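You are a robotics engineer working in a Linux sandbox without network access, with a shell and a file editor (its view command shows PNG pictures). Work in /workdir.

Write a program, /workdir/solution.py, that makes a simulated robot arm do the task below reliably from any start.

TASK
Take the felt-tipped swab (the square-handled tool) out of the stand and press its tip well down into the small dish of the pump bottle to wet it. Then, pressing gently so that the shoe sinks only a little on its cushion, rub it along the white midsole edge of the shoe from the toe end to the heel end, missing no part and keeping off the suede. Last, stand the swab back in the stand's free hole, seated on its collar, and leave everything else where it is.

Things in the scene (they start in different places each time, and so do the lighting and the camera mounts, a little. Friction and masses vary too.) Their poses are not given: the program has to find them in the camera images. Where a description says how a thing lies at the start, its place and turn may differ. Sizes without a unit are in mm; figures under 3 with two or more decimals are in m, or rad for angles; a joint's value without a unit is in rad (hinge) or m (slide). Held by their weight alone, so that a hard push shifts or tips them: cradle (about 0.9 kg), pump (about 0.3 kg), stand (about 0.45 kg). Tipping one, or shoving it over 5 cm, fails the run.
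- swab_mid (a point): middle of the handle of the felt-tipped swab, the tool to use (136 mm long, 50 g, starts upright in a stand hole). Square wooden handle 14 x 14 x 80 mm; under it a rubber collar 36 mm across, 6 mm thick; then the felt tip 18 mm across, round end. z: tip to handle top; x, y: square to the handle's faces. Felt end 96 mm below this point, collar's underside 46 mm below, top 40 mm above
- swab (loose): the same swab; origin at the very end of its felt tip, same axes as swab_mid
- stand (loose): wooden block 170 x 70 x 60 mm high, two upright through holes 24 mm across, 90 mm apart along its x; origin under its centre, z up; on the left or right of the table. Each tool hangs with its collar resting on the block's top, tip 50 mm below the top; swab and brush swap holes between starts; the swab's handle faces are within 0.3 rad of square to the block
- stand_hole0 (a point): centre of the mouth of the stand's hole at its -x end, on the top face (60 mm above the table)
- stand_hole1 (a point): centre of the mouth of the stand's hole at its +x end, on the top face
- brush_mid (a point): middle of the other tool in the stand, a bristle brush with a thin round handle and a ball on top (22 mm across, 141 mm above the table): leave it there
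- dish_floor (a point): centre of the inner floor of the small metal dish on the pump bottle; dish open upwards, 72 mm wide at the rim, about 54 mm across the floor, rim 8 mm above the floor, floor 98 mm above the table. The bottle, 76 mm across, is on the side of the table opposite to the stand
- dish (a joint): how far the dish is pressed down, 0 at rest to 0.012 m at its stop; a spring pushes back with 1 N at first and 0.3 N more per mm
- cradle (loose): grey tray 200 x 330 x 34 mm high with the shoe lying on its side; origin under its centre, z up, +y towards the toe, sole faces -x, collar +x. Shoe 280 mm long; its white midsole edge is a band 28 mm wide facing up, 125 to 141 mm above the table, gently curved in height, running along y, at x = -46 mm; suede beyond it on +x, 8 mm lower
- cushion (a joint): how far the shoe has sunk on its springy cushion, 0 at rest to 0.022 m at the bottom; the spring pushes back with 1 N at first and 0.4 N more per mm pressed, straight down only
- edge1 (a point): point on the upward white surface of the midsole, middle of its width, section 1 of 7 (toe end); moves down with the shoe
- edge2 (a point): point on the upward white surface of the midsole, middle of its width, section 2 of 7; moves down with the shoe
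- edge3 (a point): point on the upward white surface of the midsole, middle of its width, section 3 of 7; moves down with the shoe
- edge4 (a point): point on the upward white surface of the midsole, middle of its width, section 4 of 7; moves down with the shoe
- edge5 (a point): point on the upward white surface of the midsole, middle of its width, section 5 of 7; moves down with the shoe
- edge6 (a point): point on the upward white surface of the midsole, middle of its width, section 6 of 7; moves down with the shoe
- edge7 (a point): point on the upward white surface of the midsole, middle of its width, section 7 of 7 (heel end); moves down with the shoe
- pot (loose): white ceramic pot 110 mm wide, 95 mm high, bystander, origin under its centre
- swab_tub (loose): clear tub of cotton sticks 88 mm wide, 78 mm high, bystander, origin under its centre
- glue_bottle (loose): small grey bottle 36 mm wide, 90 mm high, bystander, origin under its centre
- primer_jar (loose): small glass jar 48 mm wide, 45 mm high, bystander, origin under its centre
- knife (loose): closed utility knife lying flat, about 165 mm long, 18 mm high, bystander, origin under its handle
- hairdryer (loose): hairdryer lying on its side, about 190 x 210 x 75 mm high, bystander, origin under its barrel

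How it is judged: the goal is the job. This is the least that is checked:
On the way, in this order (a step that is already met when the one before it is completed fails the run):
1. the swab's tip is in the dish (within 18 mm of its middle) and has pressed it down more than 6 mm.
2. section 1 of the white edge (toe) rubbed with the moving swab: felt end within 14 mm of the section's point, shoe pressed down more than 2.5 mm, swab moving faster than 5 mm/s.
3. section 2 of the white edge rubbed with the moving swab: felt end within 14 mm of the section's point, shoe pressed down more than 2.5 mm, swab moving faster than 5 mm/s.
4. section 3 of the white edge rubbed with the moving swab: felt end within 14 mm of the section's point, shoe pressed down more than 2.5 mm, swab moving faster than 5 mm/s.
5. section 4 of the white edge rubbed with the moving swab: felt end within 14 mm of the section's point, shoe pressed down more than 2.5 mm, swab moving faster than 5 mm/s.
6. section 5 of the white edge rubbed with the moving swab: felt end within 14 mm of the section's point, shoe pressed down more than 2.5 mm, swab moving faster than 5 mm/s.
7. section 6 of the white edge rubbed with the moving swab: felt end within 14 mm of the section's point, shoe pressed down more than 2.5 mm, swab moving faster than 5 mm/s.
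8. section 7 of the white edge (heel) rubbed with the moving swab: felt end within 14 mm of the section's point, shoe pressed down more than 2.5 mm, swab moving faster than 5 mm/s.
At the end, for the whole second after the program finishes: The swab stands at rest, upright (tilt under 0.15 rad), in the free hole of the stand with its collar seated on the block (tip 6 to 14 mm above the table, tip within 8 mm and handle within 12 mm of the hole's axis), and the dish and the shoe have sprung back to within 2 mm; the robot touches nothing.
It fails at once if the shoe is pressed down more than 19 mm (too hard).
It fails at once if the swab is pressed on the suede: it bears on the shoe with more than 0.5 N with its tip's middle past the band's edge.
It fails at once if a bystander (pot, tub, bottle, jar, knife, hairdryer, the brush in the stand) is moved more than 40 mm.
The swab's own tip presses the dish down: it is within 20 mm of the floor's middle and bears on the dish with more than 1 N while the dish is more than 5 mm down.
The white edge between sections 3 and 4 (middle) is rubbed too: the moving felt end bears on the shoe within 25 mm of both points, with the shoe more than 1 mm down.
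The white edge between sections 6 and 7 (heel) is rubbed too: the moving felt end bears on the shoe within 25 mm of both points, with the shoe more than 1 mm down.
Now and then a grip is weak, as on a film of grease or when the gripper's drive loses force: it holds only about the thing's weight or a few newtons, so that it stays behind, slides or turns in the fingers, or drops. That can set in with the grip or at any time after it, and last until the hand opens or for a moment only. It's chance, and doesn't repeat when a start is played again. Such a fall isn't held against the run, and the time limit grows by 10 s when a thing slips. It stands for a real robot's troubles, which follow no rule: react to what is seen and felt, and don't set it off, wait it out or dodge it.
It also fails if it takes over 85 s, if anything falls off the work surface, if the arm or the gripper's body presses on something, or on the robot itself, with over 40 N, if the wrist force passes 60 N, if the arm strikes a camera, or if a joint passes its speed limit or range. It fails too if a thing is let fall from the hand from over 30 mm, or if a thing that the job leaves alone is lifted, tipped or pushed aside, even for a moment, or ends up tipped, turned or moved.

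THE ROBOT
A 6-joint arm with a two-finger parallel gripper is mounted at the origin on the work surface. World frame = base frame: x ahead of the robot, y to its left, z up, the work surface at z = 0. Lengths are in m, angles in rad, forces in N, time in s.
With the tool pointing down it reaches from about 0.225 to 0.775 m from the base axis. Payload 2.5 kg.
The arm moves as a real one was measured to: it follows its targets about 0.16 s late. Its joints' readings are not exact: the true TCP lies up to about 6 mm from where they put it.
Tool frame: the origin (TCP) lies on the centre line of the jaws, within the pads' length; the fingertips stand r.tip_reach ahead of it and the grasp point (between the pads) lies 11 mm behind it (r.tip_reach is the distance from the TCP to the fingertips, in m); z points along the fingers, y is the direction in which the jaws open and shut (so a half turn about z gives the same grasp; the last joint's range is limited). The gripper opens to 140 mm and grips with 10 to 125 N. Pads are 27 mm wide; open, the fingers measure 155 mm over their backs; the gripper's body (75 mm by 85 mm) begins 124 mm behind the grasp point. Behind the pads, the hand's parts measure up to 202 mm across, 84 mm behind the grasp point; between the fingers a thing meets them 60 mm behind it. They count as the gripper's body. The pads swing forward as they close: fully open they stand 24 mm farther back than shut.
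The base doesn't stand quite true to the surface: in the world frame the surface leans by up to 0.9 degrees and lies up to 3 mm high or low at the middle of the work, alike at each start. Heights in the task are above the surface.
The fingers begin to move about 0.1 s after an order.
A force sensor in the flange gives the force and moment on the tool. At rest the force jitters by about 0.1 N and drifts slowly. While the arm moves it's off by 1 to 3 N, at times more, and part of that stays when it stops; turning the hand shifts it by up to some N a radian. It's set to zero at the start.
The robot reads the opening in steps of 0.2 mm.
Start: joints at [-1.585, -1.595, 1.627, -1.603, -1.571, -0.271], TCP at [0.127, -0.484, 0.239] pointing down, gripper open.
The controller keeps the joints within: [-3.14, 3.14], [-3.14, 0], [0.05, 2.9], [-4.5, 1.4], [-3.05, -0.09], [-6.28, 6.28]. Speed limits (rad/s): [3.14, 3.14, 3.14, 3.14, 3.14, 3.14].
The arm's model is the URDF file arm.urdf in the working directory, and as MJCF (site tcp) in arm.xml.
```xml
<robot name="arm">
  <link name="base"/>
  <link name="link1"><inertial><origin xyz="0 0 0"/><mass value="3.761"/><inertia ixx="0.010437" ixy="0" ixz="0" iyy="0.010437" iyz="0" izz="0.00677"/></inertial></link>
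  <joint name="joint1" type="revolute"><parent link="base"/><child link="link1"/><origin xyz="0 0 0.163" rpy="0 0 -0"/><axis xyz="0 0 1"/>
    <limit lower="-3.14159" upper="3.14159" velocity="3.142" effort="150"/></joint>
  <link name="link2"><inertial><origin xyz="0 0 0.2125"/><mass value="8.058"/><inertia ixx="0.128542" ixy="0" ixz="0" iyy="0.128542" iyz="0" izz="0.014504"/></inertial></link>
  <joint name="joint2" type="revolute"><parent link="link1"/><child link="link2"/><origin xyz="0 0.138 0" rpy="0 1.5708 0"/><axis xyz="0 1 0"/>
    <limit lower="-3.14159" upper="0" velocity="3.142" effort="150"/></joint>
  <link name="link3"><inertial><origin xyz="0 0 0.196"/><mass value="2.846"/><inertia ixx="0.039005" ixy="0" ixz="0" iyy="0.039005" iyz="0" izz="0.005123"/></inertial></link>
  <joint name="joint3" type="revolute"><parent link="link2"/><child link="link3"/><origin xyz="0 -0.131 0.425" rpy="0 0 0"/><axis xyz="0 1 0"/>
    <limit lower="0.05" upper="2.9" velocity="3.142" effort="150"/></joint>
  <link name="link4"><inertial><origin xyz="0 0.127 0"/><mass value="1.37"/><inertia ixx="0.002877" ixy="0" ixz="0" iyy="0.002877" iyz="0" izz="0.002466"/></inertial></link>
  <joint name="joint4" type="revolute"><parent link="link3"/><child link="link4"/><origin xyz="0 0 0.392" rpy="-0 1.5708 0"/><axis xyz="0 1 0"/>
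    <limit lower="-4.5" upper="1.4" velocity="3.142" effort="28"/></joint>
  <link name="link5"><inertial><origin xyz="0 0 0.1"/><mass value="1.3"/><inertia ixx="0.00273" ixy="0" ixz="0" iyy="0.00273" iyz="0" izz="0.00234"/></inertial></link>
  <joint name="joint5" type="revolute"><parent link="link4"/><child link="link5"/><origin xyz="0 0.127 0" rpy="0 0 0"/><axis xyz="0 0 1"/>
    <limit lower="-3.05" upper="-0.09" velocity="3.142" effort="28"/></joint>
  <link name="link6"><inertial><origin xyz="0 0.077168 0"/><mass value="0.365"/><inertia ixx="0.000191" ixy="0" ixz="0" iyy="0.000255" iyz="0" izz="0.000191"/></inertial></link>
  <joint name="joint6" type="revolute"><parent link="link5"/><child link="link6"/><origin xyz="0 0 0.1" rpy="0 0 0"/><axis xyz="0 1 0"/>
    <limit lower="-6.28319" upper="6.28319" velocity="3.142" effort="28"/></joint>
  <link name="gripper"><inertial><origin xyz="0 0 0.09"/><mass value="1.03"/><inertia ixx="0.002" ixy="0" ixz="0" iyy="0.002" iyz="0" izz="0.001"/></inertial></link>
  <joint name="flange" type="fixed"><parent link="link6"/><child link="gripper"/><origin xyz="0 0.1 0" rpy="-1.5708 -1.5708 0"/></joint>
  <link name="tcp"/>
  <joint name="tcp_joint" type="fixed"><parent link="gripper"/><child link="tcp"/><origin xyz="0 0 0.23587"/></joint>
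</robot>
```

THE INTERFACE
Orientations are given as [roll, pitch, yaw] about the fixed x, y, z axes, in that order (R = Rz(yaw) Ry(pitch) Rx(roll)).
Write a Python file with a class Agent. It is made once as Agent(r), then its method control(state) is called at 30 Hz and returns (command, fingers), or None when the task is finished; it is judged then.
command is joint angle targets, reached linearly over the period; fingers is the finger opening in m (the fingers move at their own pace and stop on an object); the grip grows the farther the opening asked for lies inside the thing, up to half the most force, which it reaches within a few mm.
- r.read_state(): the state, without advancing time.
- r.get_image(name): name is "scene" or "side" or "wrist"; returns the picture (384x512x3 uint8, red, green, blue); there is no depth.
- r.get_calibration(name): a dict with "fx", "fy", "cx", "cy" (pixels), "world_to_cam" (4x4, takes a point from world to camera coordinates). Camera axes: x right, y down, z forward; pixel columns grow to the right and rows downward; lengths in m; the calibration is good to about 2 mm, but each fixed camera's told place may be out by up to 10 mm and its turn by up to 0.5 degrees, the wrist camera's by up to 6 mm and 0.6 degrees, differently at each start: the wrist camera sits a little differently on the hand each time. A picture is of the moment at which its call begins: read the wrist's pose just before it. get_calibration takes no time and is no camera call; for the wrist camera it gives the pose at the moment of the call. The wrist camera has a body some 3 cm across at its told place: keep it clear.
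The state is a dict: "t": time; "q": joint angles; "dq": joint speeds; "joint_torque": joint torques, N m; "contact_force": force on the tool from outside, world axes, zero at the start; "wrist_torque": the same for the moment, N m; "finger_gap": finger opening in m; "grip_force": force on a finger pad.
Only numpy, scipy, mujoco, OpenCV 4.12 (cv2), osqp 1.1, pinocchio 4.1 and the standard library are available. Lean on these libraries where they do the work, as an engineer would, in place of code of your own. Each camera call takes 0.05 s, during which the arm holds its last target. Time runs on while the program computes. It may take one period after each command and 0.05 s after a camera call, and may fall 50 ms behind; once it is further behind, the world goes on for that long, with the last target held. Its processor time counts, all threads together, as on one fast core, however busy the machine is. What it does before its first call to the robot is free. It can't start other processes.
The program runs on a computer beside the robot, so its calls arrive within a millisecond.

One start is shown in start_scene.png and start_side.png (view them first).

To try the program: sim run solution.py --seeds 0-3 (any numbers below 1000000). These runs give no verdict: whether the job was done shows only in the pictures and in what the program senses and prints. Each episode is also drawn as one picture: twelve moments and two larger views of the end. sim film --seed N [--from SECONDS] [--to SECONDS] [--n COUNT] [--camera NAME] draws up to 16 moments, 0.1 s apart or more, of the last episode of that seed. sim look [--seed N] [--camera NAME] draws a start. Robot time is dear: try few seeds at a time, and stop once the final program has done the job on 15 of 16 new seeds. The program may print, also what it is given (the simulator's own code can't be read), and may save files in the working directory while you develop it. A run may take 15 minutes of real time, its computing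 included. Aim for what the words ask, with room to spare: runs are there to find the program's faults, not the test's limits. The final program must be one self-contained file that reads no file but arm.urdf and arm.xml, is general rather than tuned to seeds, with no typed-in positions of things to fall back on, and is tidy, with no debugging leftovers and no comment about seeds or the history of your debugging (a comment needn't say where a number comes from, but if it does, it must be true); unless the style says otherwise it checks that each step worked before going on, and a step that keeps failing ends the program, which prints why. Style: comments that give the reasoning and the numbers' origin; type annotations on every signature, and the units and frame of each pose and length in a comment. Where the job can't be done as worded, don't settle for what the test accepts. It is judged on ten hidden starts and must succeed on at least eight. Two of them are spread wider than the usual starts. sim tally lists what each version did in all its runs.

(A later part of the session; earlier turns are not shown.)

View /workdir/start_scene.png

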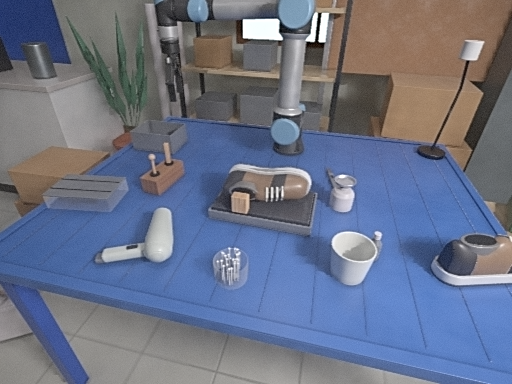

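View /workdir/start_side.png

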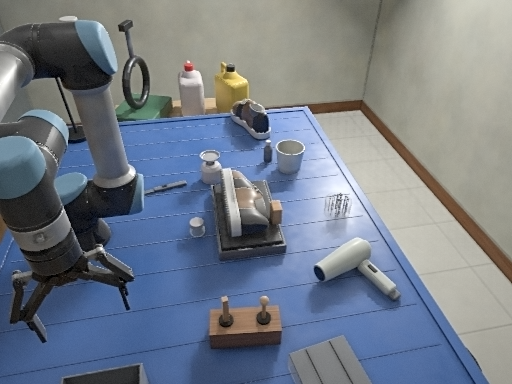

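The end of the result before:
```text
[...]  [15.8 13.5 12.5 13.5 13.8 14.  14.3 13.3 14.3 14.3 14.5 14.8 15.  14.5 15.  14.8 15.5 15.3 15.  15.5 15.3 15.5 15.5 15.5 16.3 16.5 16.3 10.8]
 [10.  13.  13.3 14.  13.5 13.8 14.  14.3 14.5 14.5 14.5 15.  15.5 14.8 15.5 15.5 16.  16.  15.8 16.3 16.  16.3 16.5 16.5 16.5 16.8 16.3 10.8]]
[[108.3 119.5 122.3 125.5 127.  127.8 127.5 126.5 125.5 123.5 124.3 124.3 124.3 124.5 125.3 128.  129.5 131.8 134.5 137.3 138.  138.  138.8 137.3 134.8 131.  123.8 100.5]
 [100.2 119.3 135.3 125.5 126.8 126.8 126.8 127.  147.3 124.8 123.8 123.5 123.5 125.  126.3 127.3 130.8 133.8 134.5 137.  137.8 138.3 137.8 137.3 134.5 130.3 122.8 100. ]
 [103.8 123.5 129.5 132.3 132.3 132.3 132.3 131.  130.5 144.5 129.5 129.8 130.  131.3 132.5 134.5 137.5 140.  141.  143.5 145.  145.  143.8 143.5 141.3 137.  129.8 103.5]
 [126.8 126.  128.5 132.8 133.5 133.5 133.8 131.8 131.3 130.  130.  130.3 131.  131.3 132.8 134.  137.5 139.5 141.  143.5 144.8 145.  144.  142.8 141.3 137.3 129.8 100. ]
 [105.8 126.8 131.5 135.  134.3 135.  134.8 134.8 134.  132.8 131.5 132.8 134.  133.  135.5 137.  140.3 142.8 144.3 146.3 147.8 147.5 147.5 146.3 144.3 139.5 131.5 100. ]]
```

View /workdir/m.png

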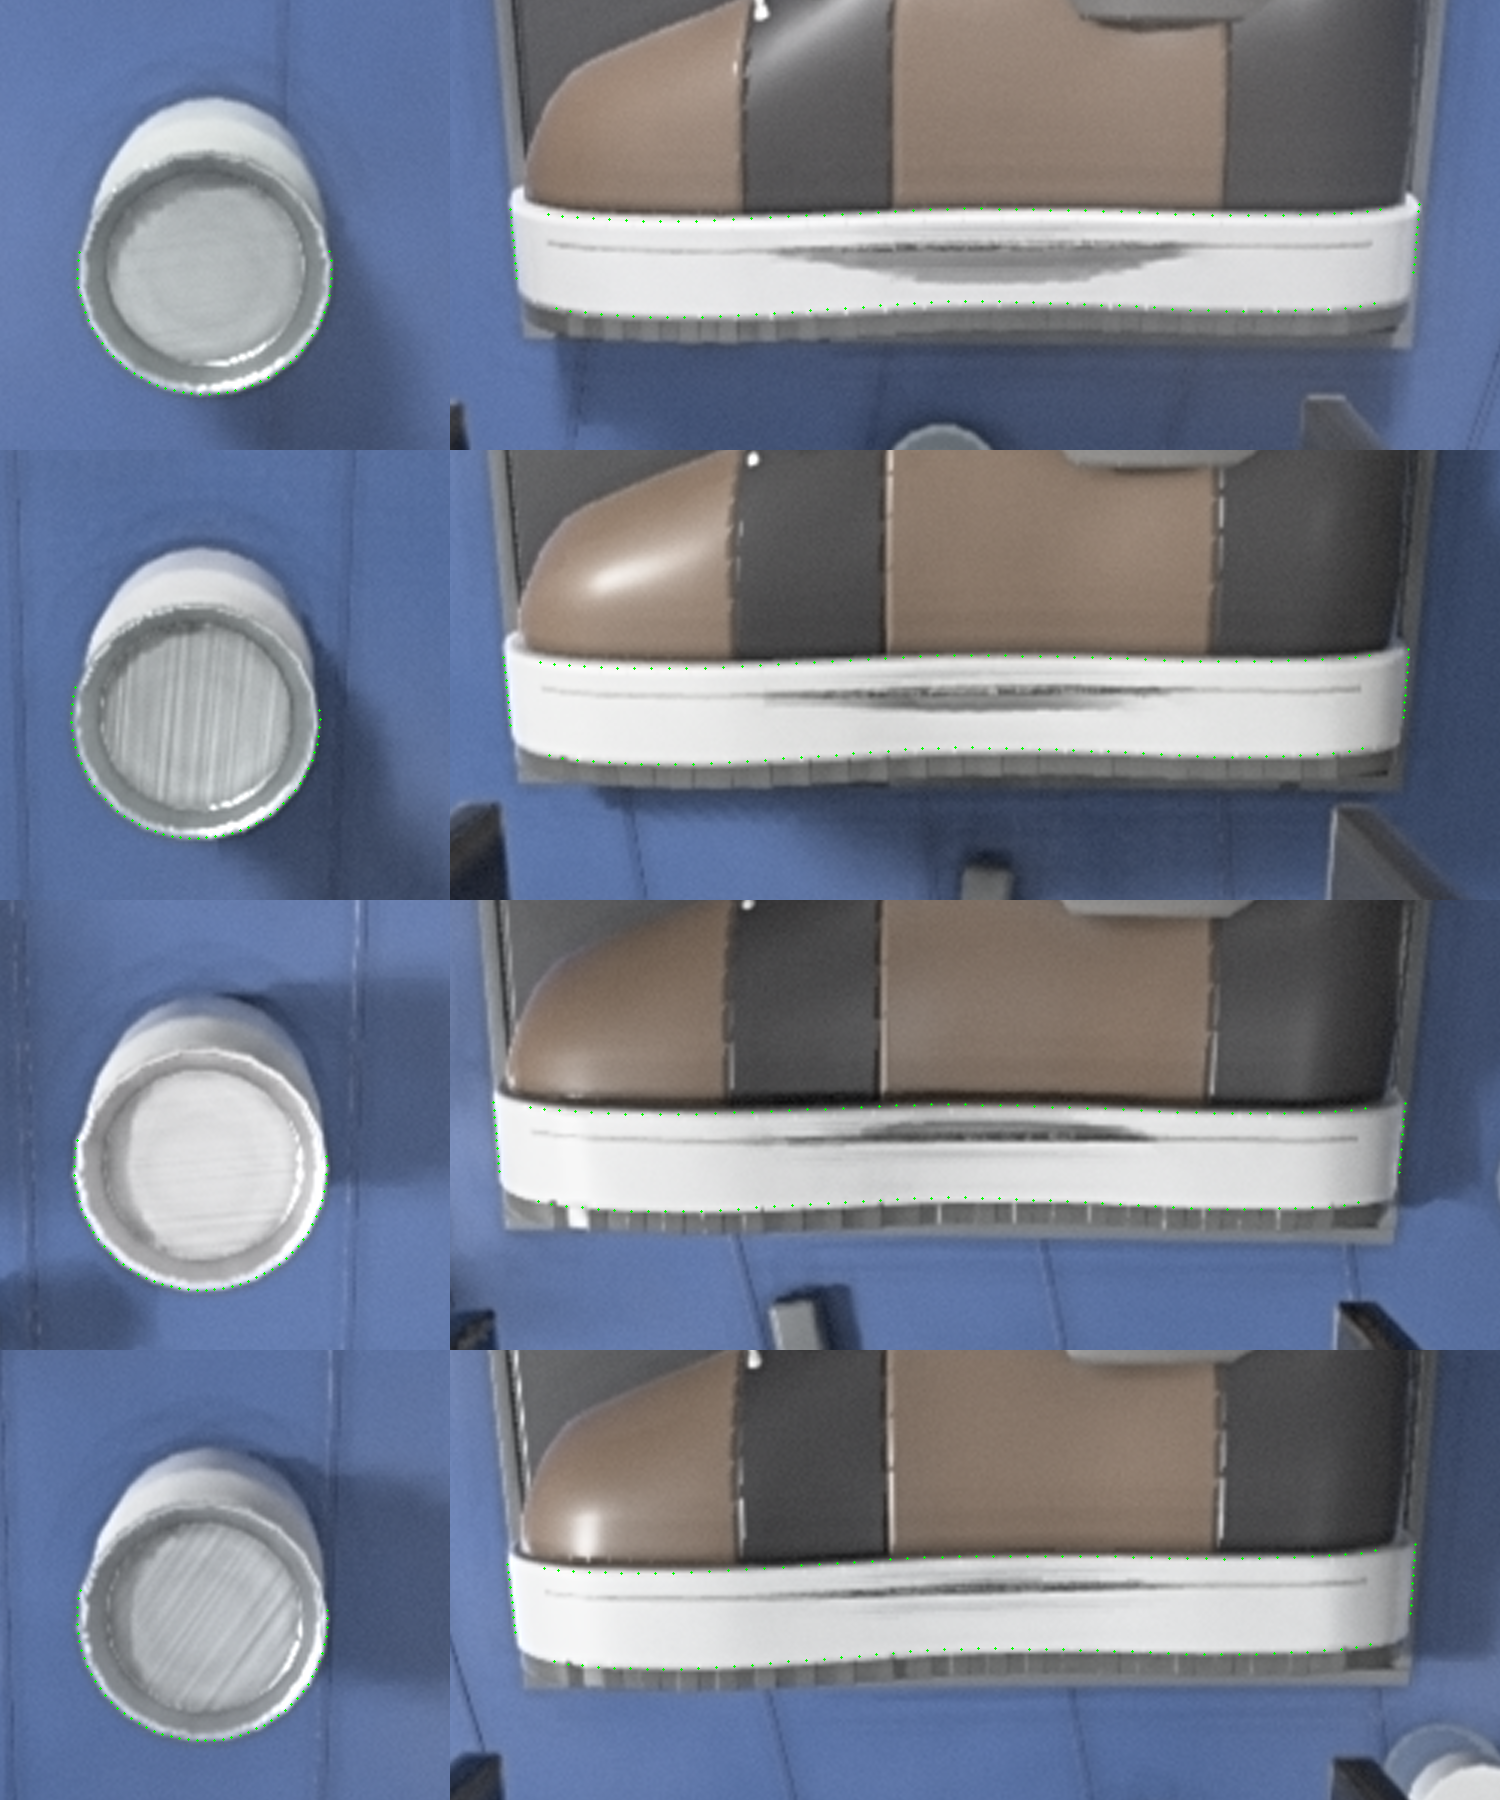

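```bash
cd /workdir; python - <<'E'
s=open('perc.py').read()
import re
s=re.sub(r"PY=np.array.*\n","PY=np.array([-135,-125,-115,-105,-85,-65,-45,-25,-5,15,35,55,75,95,105,115,125,135])/1e3;PZ=np.array([105,121,125,128,129.3,128.3,126,125.7,127,130.3,135.5,139.7,141,139.5,137.3,133,125.7,105])/1e3\n",s)
open('perc.py','w').write(s)
E
cat base.py coarse.py perc.py > probe3.py; cat >> probe3.py <<'E'
class Agent(Base):
    NAME='ct'
    def mark(s,n): s.shots.append(dict(tag='mark',name=n,t=s.st['t']))
    def touch(s,name,v,thr,maxd):
        s.mark(name);p,R=s.fk(s.q);f0=s.st['contact_force'][2]
        for i in range(int(maxd/v/DT)):
            p[2]-=v*DT;s.q=s.ik(p,R,s.q);yield
            if s.st['contact_force'][2]-f0>thr:break
        pm=s.fk(s.st['q'])[0];print(name,pm,p[2]-pm[2],s.st['contact_force']);s.mark('end')
        return pm
    def run(s):
        s.shot('scene');s.shot('side')
        for p,T in [((0.48,-0.28,0.38),1.6),((0.48,0,0.38),1),((0.48,0.28,0.38),1)]:
            yield from s.movej(p,down(0),T); yield from s.wait(0.3)
            s.shot('wrist','ov')
        st,pu,ba=coarse(s.shots)
        s.shots[0]['coarse']=(st,pu,ba)
        for v in s.shots:v.pop('F')
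        yield from s.movel((pu[1],pu[2],.236),down(0),1.8); yield from s.wait(.4); vp=View(s.shot('wrist','pump'))
        c=np.array([ba[1],ba[2],.265]);a=ba[3]
        yield from s.movel(c,down(a),1.3); yield from s.wait(.4); vb=View(s.shot('wrist','band'))
        a=st[3];V=[]
        yield from s.movel((st[1],st[2],.23),down(a),1.5)
        for d,T in [(-1.5,1.2),(1.5,2.2),(0,1.2)]:
            yield from s.movel((st[1],st[2],.19),down(a+d),T); yield from s.wait(.4); V.append(View(s.shot('wrist','stand')))
        x,m,q,e=fit(V,stand_contours,np.r_[st[1:3],0,st[3],0,0,0,0,0,0],np.r_[.02,.02,.004,.2,.01,.01,[.0015]*4],np.zeros(6),np.r_[[.0035]*3,[.006]*3],[20,10,4,2])
        Ts=[obj(x)@pose([(-.045,.045)[i]+x[6+2*i],x[7+2*i],0],[0,0,0]) for i in (0,1)]
        H=[handle(V,m,T) for T in Ts];i=int(H[1][0]-H[1][3]>H[0][0]-H[0][3]);yaw=x[3]+H[i][1];g=apply(Ts[i],np.array([0,0,.066]));print(x,m,g)
        xp,_,q,e=fit([vp],dish_contours,np.r_[pu[1:3],0,0,0,0],np.r_[.02,.02,.004,1e-4,1e-4,1e-4],m,np.full(6,1e-6),[20,10,4,2])
        xb,_,q,e=fit([vb],band_contours,np.r_[ba[1:3],0,ba[3],0,0],np.r_[.02,.02,.004,.2,.003,.003],m,np.full(6,1e-6),[16,8,4,2]);print(xp,xb,q)
        s.shots[0]['fit']=(x,m,g,xp,xb)
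        s.f=.028
        yield from s.movel((*g[:2],.19),down(yaw),1.2);yield from s.wait(.3);s.shot('wrist','hand')
        yield from s.movel(g+[0,0,.018],down(yaw),1.2);yield from s.wait(.4);s.shot('wrist','hand')
        pg=yield from s.touch('collar',.008,3,.02)
        pg[2]+=.001
        yield from s.movel(pg,down(yaw),.1);yield from s.wait(.3)
        s.f=0.;yield from s.wait(.8);print(s.st);s.shot('wrist','hand')
        yield from s.movel((*pg[:2],.245),down(yaw),1.4);yield from s.wait(.3);s.shot('wrist','hand');s.shot('scene','hand');s.shot('side','hand')
        L=.065
        yield from s.movel((*xp[:2],.245),down(xb[3]),2);yield from s.movel((*xp[:2],.098+xp[2]+L+.012),down(xb[3]),1);yield from s.wait(.3);s.shot('wrist','hand')
        p=yield from s.touch('dish',.010,7,.035)
        yield from s.movel(p+[0,0,.002],down(xb[3]),.1);yield from s.wait(.5);s.shot('wrist','hand')
        yield from s.movel((*xp[:2],.245),down(xb[3]),1)
        B=lambda y,dz:apply(obj(xb),np.array([0,y,prof(y)+L+dz]))
        yield from s.movel((*B(-.11,0)[:2],.245),down(xb[3]),1.5)
        for y in (-.12,-.085,-.03,.075,.115):
            yield from s.movel(B(y,.02),down(xb[3]),.8);yield from s.movel(B(y,.008),down(xb[3]),.4);yield from s.wait(.2)
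            p=yield from s.touch(f'band{y}',.010,3.3,.025)
            if y!=.115:yield from s.movel(B(y,.02),down(xb[3]),.5)
        dz=p[2]-B(.115,0)[2];print(dz);s.mark('rub')
        for y in np.arange(.115,-.12,-.03*DT):
            s.q=s.ik(B(y,dz),down(xb[3]),s.q);yield
        yield from s.wait(.5);s.mark('end');s.shot('wrist','hand')
        yield from s.movel((*B(y,0)[:2],.245),down(xb[3]),.8)
        yield from s.movel((*pg[:2],.245),down(yaw),2);yield from s.movel(pg+[0,0,.06],down(yaw),1);yield from s.wait(.2);s.shot('wrist','hand')
        s.mark('insert');yield from s.movel(pg+[0,0,.004],down(yaw),1.5);yield from s.wait(.3)
        p=yield from s.touch('seat',.006,2,.008)
        yield from s.movel(p,down(yaw),.1);s.f=.05;yield from s.wait(.6)
        yield from s.movel((*pg[:2],.22),down(yaw),1.2);yield from s.wait(.3);s.shot('wrist','hand')
E
sim run probe3.py --seeds 0-1; cat > pl.py <<'E'
import pickle,cv2,numpy as np,glob,sys
try:
    import matplotlib; print('mpl')
except Exception as e: print(e)
E
python pl.py
```

```text
seed 0: ran (67.61 s, 0.92 s of it while the program computed)
  peaks (forces smoothed over 0.04 s; joint_speed as a share of its limit): {'wrist_N': 10.18, 'joint_speed': 0.8}
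  printed:
    [ 0.4321  0.3892 -0.      0.1098  0.0016 -0.0098 -0.0002 -0.0008 -0.0001 -0.0011] [-0.0002  0.0026  0.0007 -0.001  -0.0037 -0.001 ] [0.3866 0.3833 0.0655]
    [ 0.4487 -0.2482 -0.0021  0.     -0.      0.    ] [ 0.4463  0.0801 -0.004  -0.215  -0.0001  0.0007] 0.9830508474576272
    collar [0.3866 0.3833 0.072 ] -0.0012384501172276186 [-12.2178  -8.1689   3.5887]
    {'t': 23.125, 'q': array([ 0.5325, -1.392 ,  1.8471, -2.0261, -1.5709,  0.2427]), 'dq': array([-0.0002,  0.0001, -0.0005,  0.0002, -0.0007, -0.0002]), 'joint_torque': array([  0.447 , -29.5136, -21.0407,  -2.5424,   0.0582,   0.0774]), 'contact_force': array([-11.8446,  -7.8135,   0.7995]), 'wrist_torque': array([-0.2991,  0.3479,  0.1187]), 'grip_force': 60.61192274093628, 'finger_gap': 0.013205999999999999}
    dish [ 0.4489 -0.2484  0.1514] -0.0018744131013286591 [-10.5868  -2.5311   7.9268]
    band-0.12 [ 0.4209 -0.0373  0.182 ] -0.0016706806253317663 [-10.5588  -3.7841   2.6376]
    band-0.085 [ 0.4284 -0.003   0.1869] -0.0016584293547872164 [-10.394   -2.8107   2.8572]
    band-0.03 [0.4401 0.0507 0.1837] -0.0016770304055580831 [-9.5091 -3.0251  2.8336]
    band0.075 [0.4625 0.1533 0.1984] -0.001711382360532726 [-10.2818  -3.6129   3.0491]
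    band0.115 [0.4711 0.1925 0.193 ] -0.001729145505191404 [-9.3241 -2.5418  3.0028]
    -0.000937521973045613
    seat [0.3866 0.3833 0.073 ] -0.000863111478963785 [-12.1589  -8.2195   3.2117]
    saved 1421.491
seed 1: ran (65.72 s, 1.0 s of it while the program computed)
  peaks (forces smoothed over 0.04 s; joint_speed as a share of its limit): {'wrist_N': 10.53, 'joint_speed': 0.8}
  printed:
    [ 0.5556  0.2157  0.0011 -0.0487  0.0014 -0.0131 -0.0009  0.0001 -0.0009 -0.    ] [-0.0045  0.0028 -0.0002  0.001  -0.0045 -0.    ] [0.5987 0.2135 0.0676]
    [ 0.5313 -0.398  -0.0012  0.      0.     -0.    ] [ 0.4558 -0.0804 -0.0058  0.1921 -0.      0.0006] 0.6271186440677966
    collar [0.5987 0.2135 0.0757] -0.001217781523068534 [2.4756 6.8702 3.841 ]
    {'t': 23.0, 'q': array([ 0.1301, -1.1917,  1.5713, -1.9506, -1.5708,  0.3588]), 'dq': array([-0.0007,  0.0006,  0.0001,  0.0013, -0.0001,  0.0009]), 'joint_torque': array([  0.4032, -39.1917, -21.6213,  -2.5437,   0.0703,   0.0436]), 'contact_force': array([2.9412, 6.6859, 0.7691]), 'wrist_torque': array([ 0.0334, -0.0771,  0.1247]), 'grip_force': 60.674729347229004, 'finger_gap': 0.013205999999999999}
    dish [ 0.5315 -0.3981  0.1539] -0.002086875879992428 [ 1.4442 11.305   8.5134]
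    band-0.12 [ 0.4789 -0.1983  0.1833] -0.0017504812954859117 [1.3801 9.0632 3.5952]
    band-0.085 [ 0.4722 -0.1638  0.1891] -0.0016725533762062816 [1.6934 9.6379 3.0649]
    band-0.03 [ 0.4617 -0.1098  0.1859] -0.0016732838546809348 [0.6066 9.4674 3.7257]
    band0.075 [ 0.4417 -0.0067  0.1995] -0.0016859311145422107 [0.9515 9.7449 3.09  ]
    band0.115 [0.434  0.0326 0.1935] -0.0016817733910968191 [1.2764 9.9689 3.1109]
    0.0013484399301944838
    seat [0.5987 0.2135 0.0767] -0.0008469285141762817 [2.6944 6.9945 3.8583]
    saved 1407.734
seed 0 drawn, picture: /workdir/pics/film_13_0.png
seed 1 drawn, picture: /workdir/pics/film_13_1.png
2 run
No module named 'matplotlib'
```

```bash
cd /workdir; cat > plot.py <<'E'
import cv2,numpy as np
def plot(t,series,W=1900,H=260,marks=(),title=''):
    im=np.full((H,W,3),255,np.uint8);lo=min(np.min(s) for s in series);hi=max(np.max(s) for s in series)+1e-6
    X=lambda x:(50+(x-t[0])/(t[-1]-t[0])*(W-60));Y=lambda y:(H-15-(y-lo)/(hi-lo)*(H-30))
    st=10**np.floor(np.log10((hi-lo)/3));st*=2 if (hi-lo)/st>12 else 1
    for y in np.arange(np.ceil(lo/st)*st,hi,st):
        cv2.line(im,(50,int(Y(y))),(W,int(Y(y))),(225,225,225));cv2.putText(im,f'{y:.4g}',(2,int(Y(y))+4),0,.4,(0,0,0))
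    for x in np.arange(np.ceil(t[0]),t[-1]):
        cv2.line(im,(int(X(x)),0),(int(X(x)),H),(235,235,235));cv2.putText(im,f'{x:.0f}',(int(X(x)),H-2),0,.35,(0,0,0))
    for s,c in zip(series,[(0,0,220),(0,160,0),(220,0,0),(0,0,0)]):cv2.polylines(im,[np.c_[X(t),Y(s)].astype(np.int32)],False,c,1,cv2.LINE_AA)
    cv2.putText(im,title,(60,14),0,.5,(0,0,0));return im
E
cat base.py > t.py; cat >> t.py <<'E'
from plot import plot
import glob
m=mujoco.MjModel.from_xml_path('arm.xml');d=mujoco.MjData(m)
def fk(q): d.qpos[:]=q;mujoco.mj_kinematics(m,d);return d.site_xpos[0].copy()
R=[];I=[]
for f in sorted(glob.glob('d/ct_*')):
    S,L=pickle.load(open(f,'rb'))
    t=np.array([l[0]['t'] for l in L]);F=np.array([l[0]['contact_force'] for l in L]);z=np.array([fk(l[0]['q'])[2] for l in L])
    R+=[plot(t,F.T[:2],H=220),plot(t,[F[:,2]],H=330),plot(t,[z*1000],H=160)]
    I=[s['im'][...,::-1] for s in S if s['tag']=='hand']
cv2.imwrite('m.png',np.vstack(R));print(len(I))
I+=[I[0]*0]
cv2.imwrite('m2.png',np.vstack([np.hstack(I[i:i+4]) for i in (0,4,8)]))
E
python t.py
```

View /workdir/m.png

View /workdir/m2.png

```text
11
```

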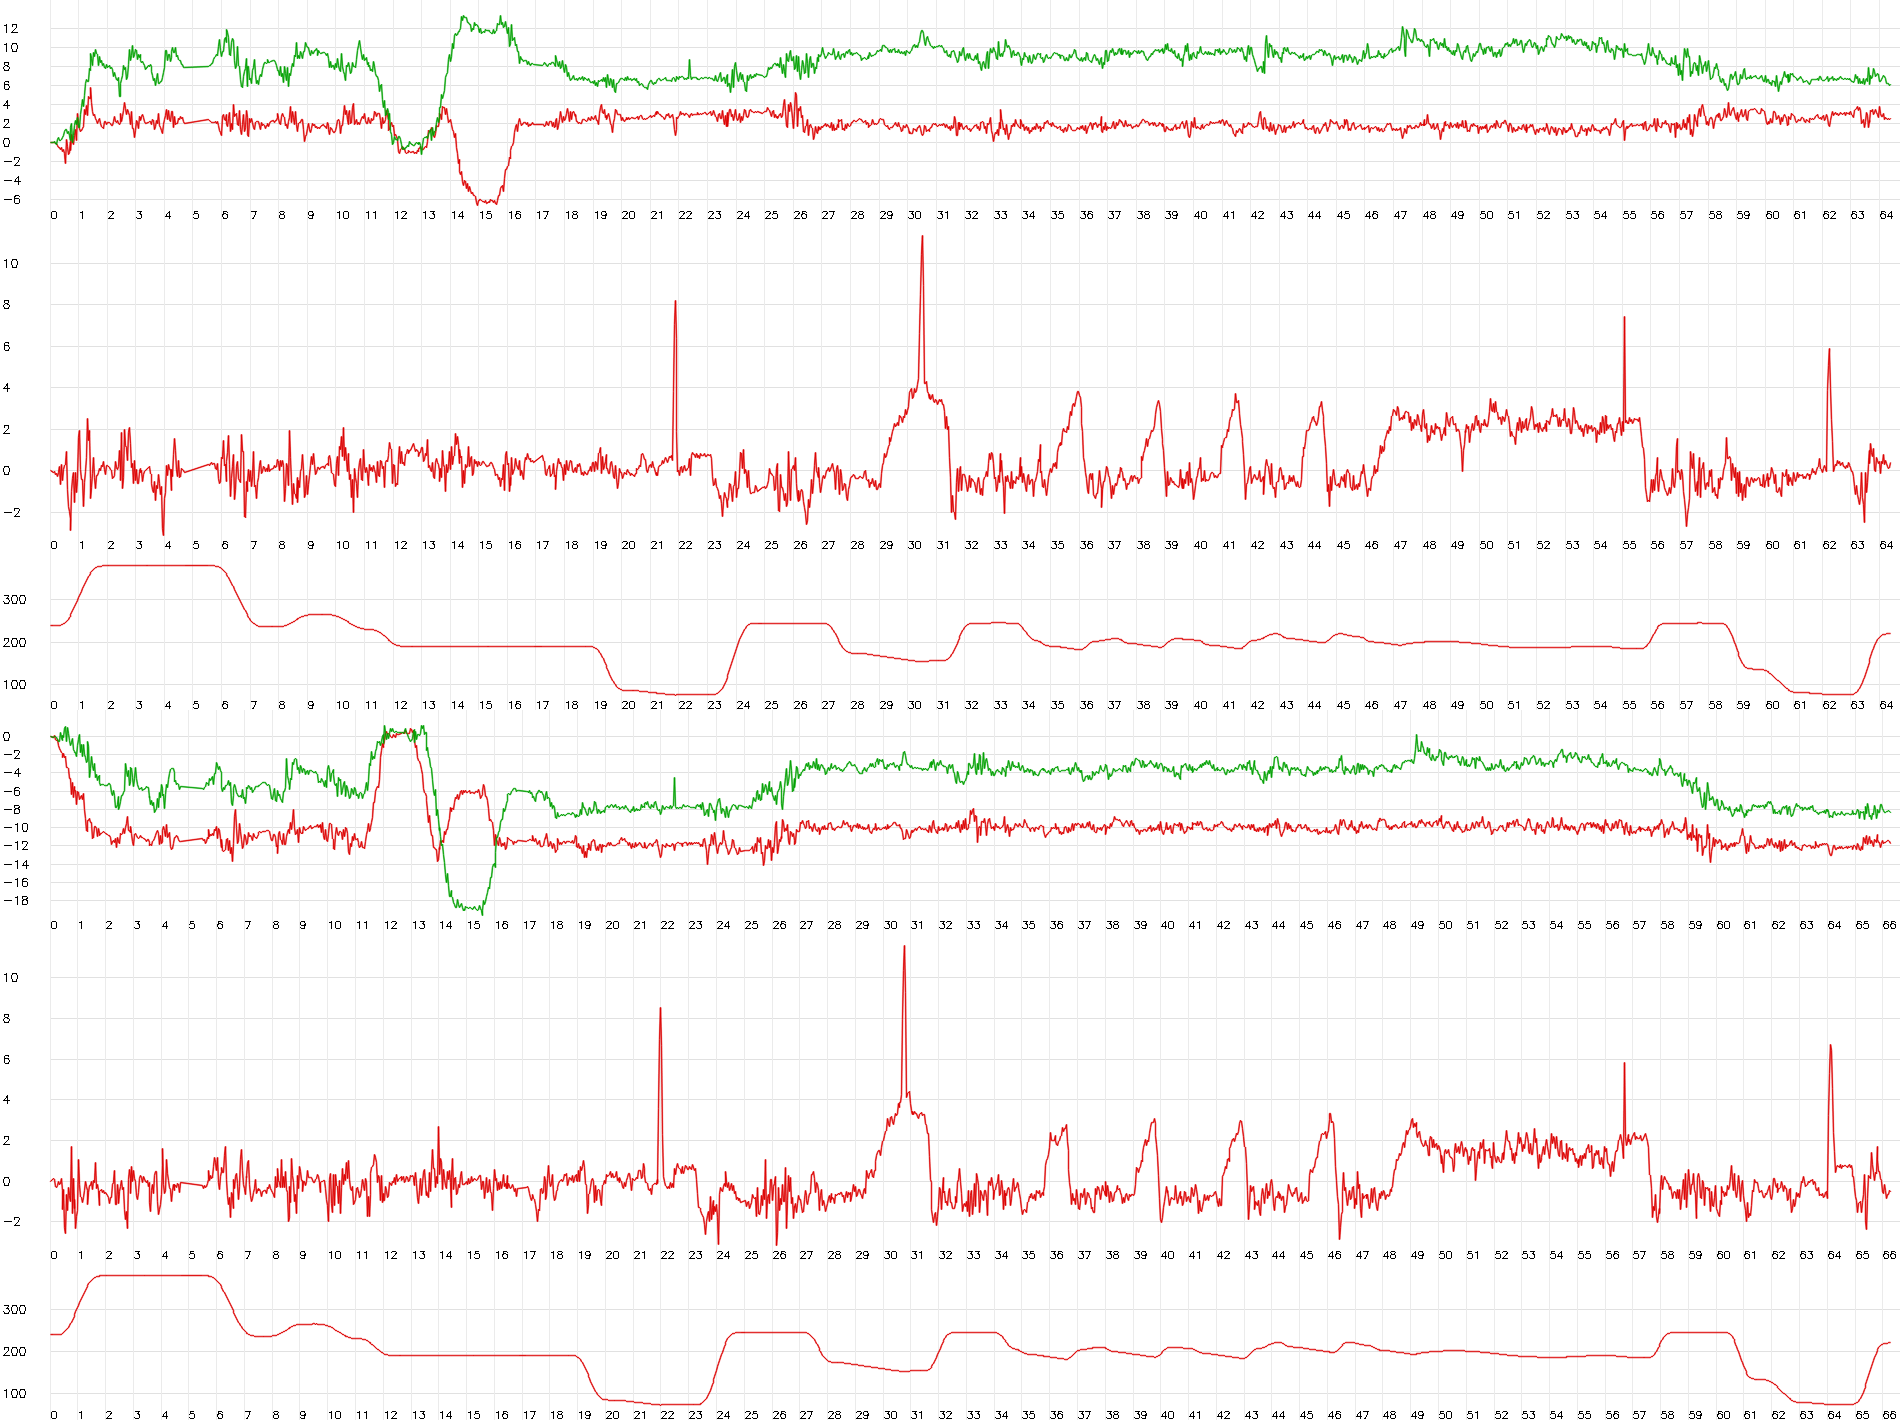

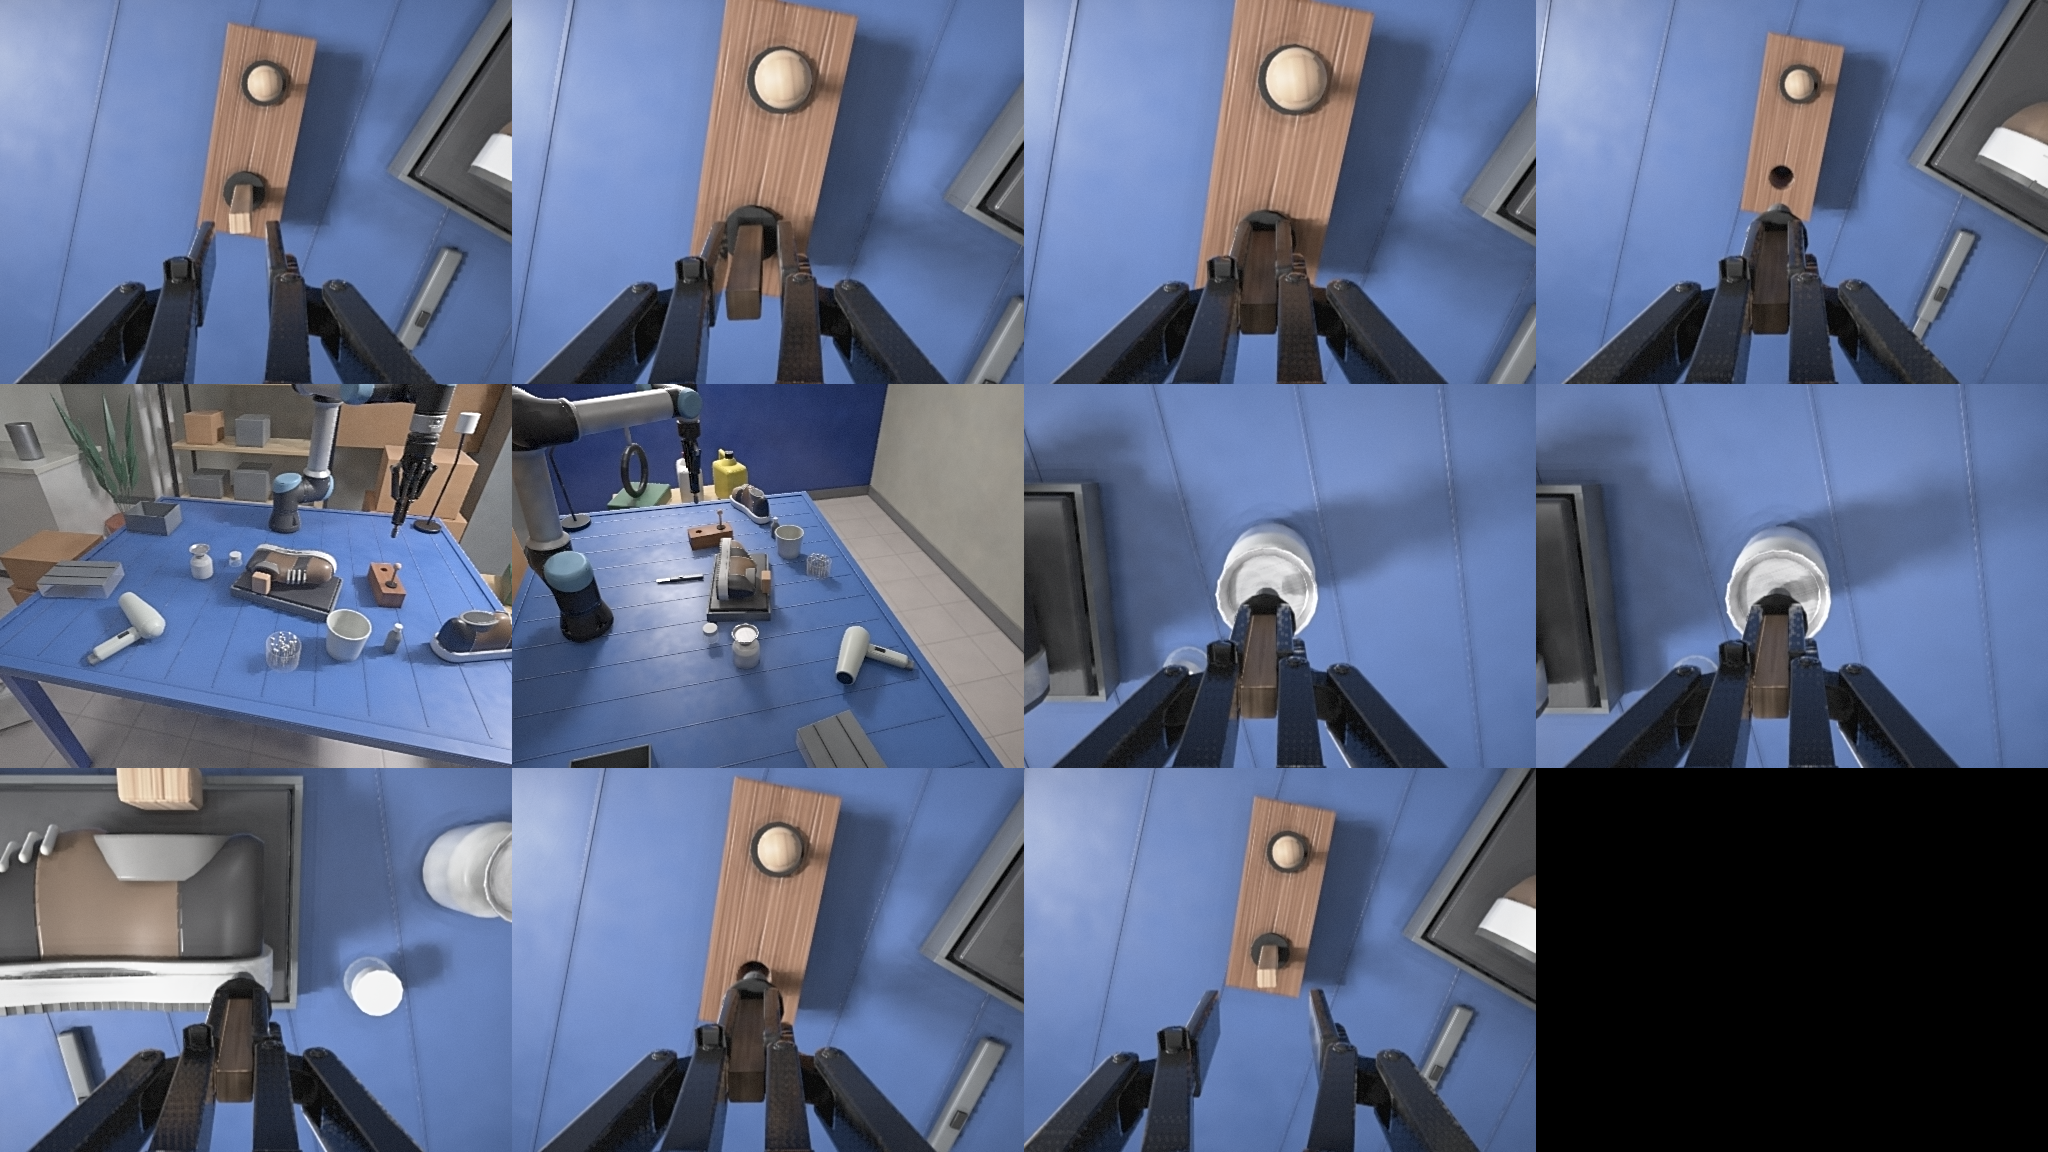

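```bash
cd /workdir; cat base.py perc.py > t.py; cat >> t.py <<'E'
from plot import plot
import glob
m=mujoco.MjModel.from_xml_path('arm.xml');d=mujoco.MjData(m)
def fk(q): d.qpos[:]=q;mujoco.mj_kinematics(m,d);return d.site_xpos[0].copy()
R=[];I=[]
for f in sorted(glob.glob('d/ct_*')):
    S,L=pickle.load(open(f,'rb'));xb=S[0]['fit'][4]
    t=np.array([l[0]['t'] for l in L]);F=np.array([l[0]['contact_force'] for l in L])@obj(xb)[:3,:3];p=apply(np.linalg.inv(obj(xb)),np.array([fk(l[0]['q']) for l in L]))
    t0=[s['t'] for s in S if s['name']=='rub'][0];k=(t>t0-1.6)&(t<t0+8.6)
    R+=[plot(t[k],(F[k]-F[k][:10].mean(0)).T,H=330),plot(t[k],[p[k,1]*1000],H=130)]
    I+=[np.hstack([cv2.resize(s['im'][185:365,205:285,::-1],None,fx=3.3,fy=3.3,interpolation=cv2.INTER_CUBIC) for s in S if s['tag']=='hand' and s['name']=='wrist'][2:8])]
cv2.imwrite('m.png',np.vstack(R))
cv2.imwrite('m2.png',(255*(np.vstack(I)/255)**.7).astype(np.uint8))
E
python t.py
```

View /workdir/m.png

View /workdir/m2.png

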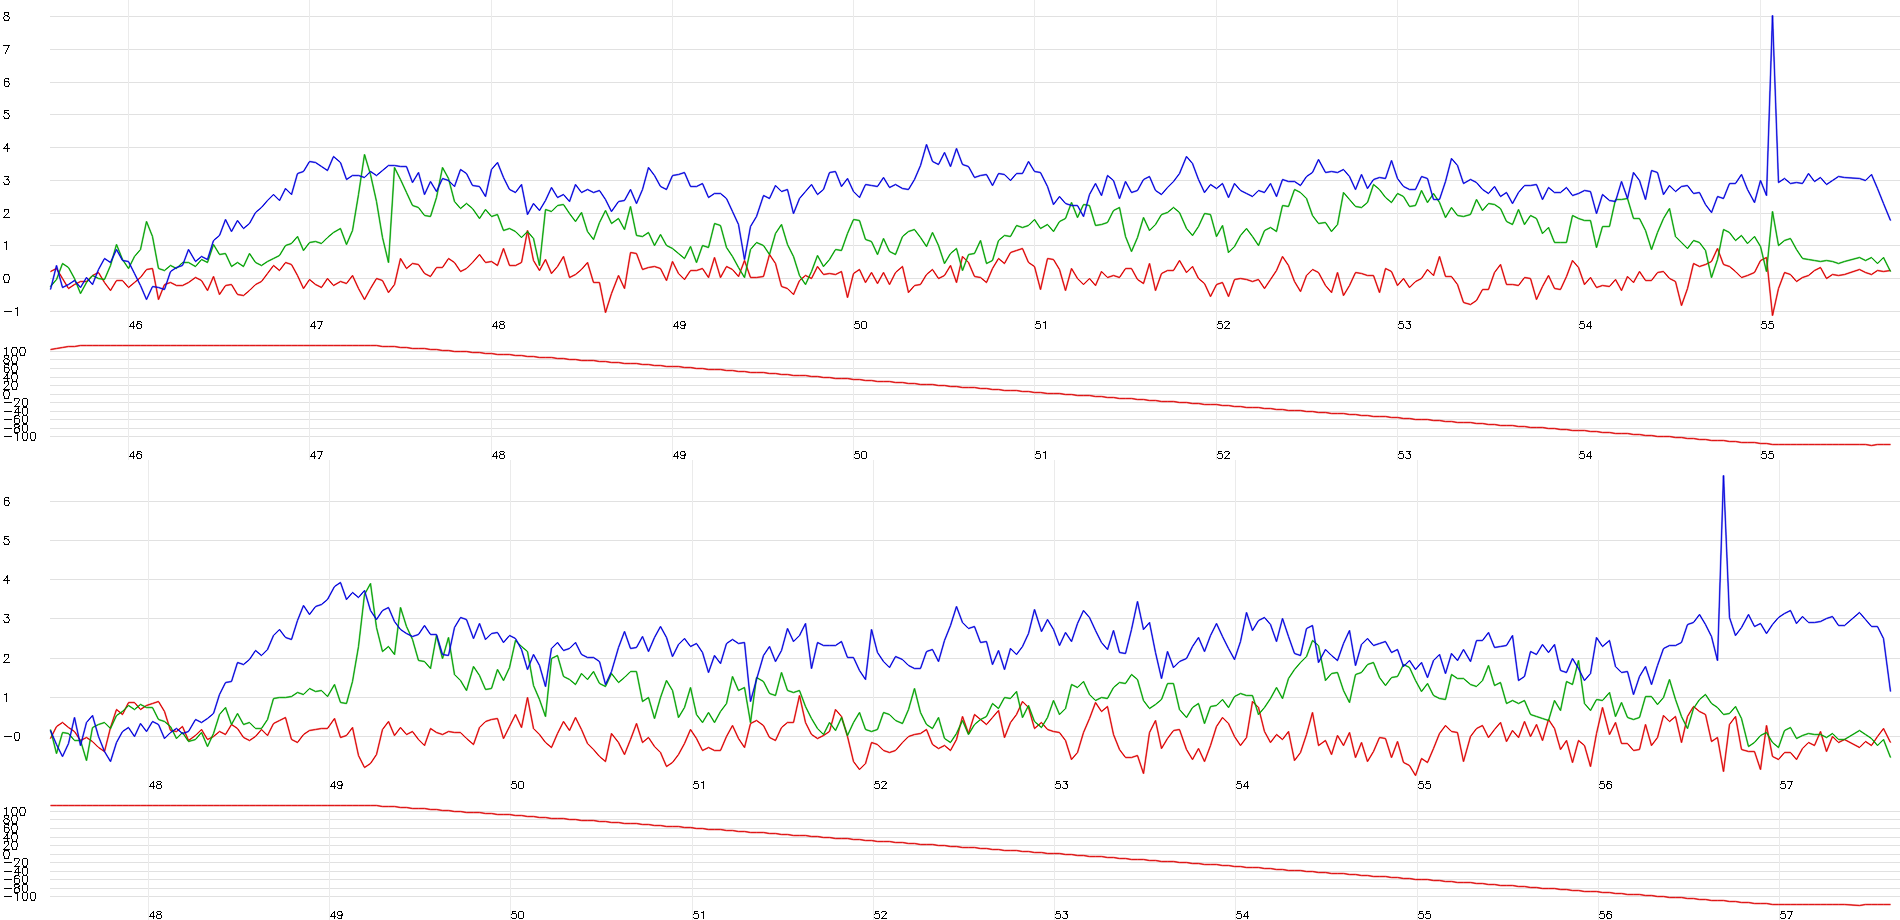

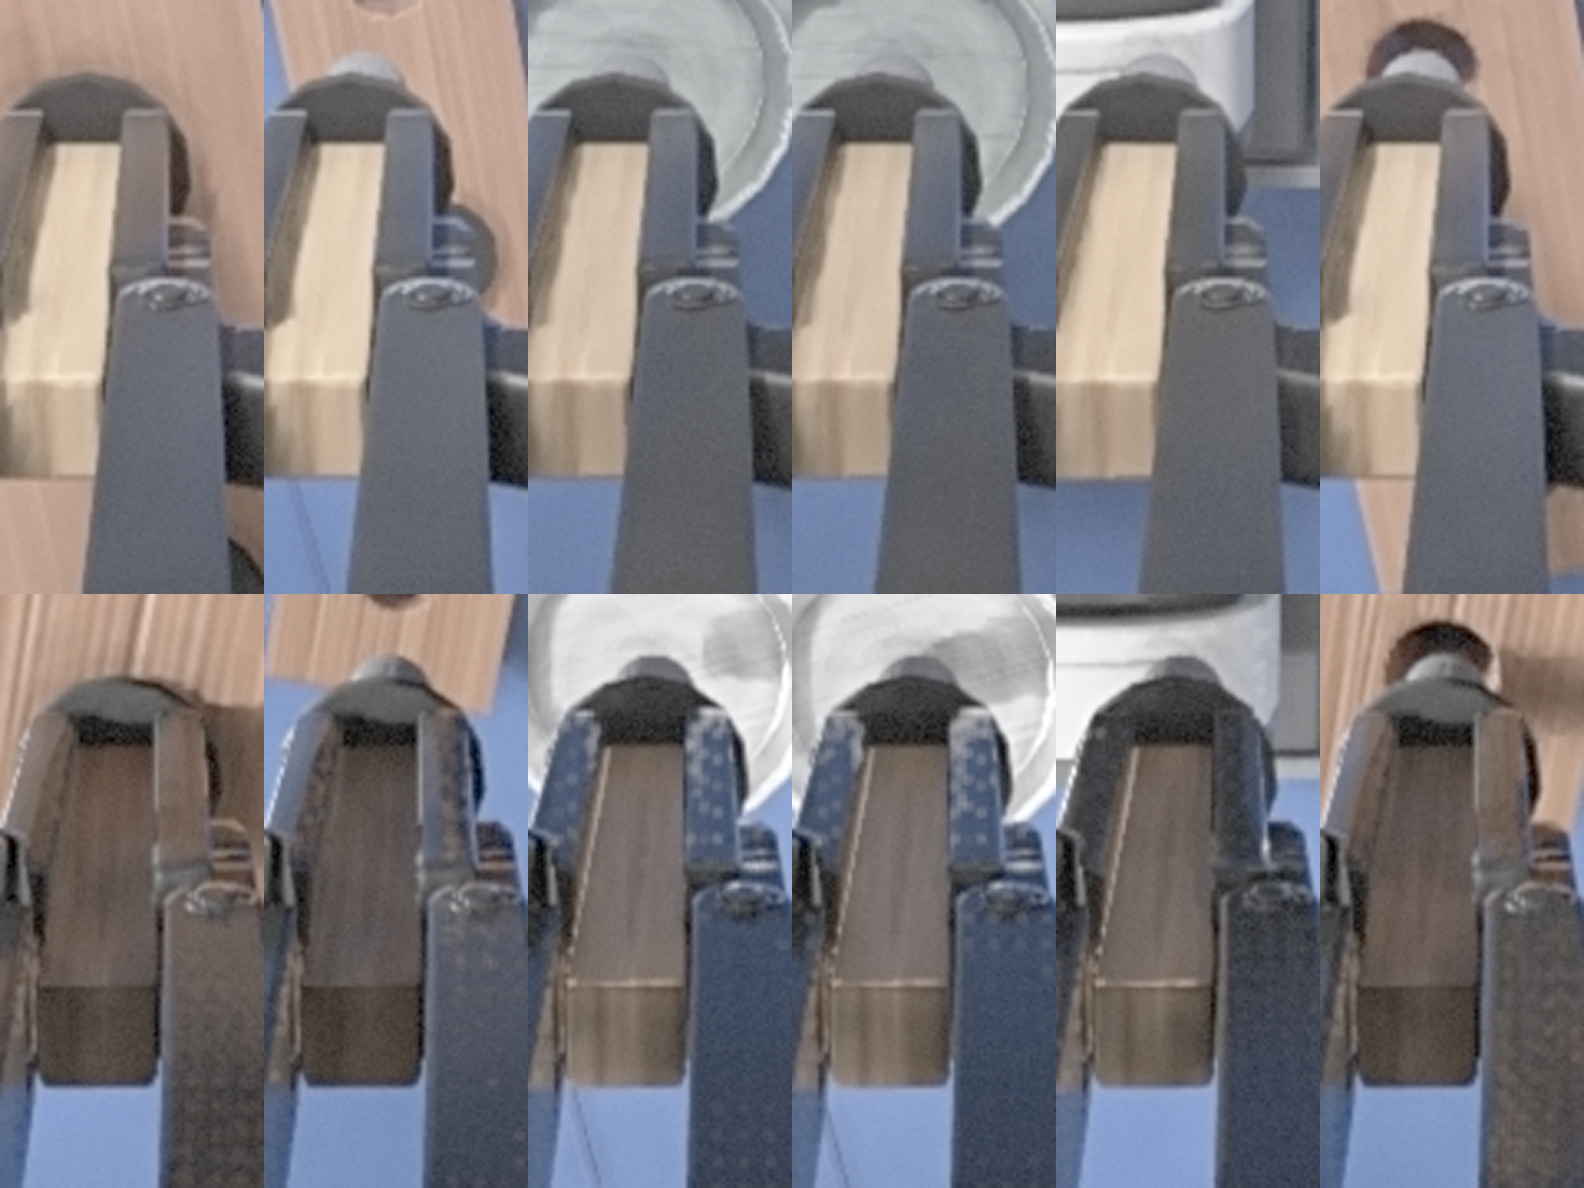

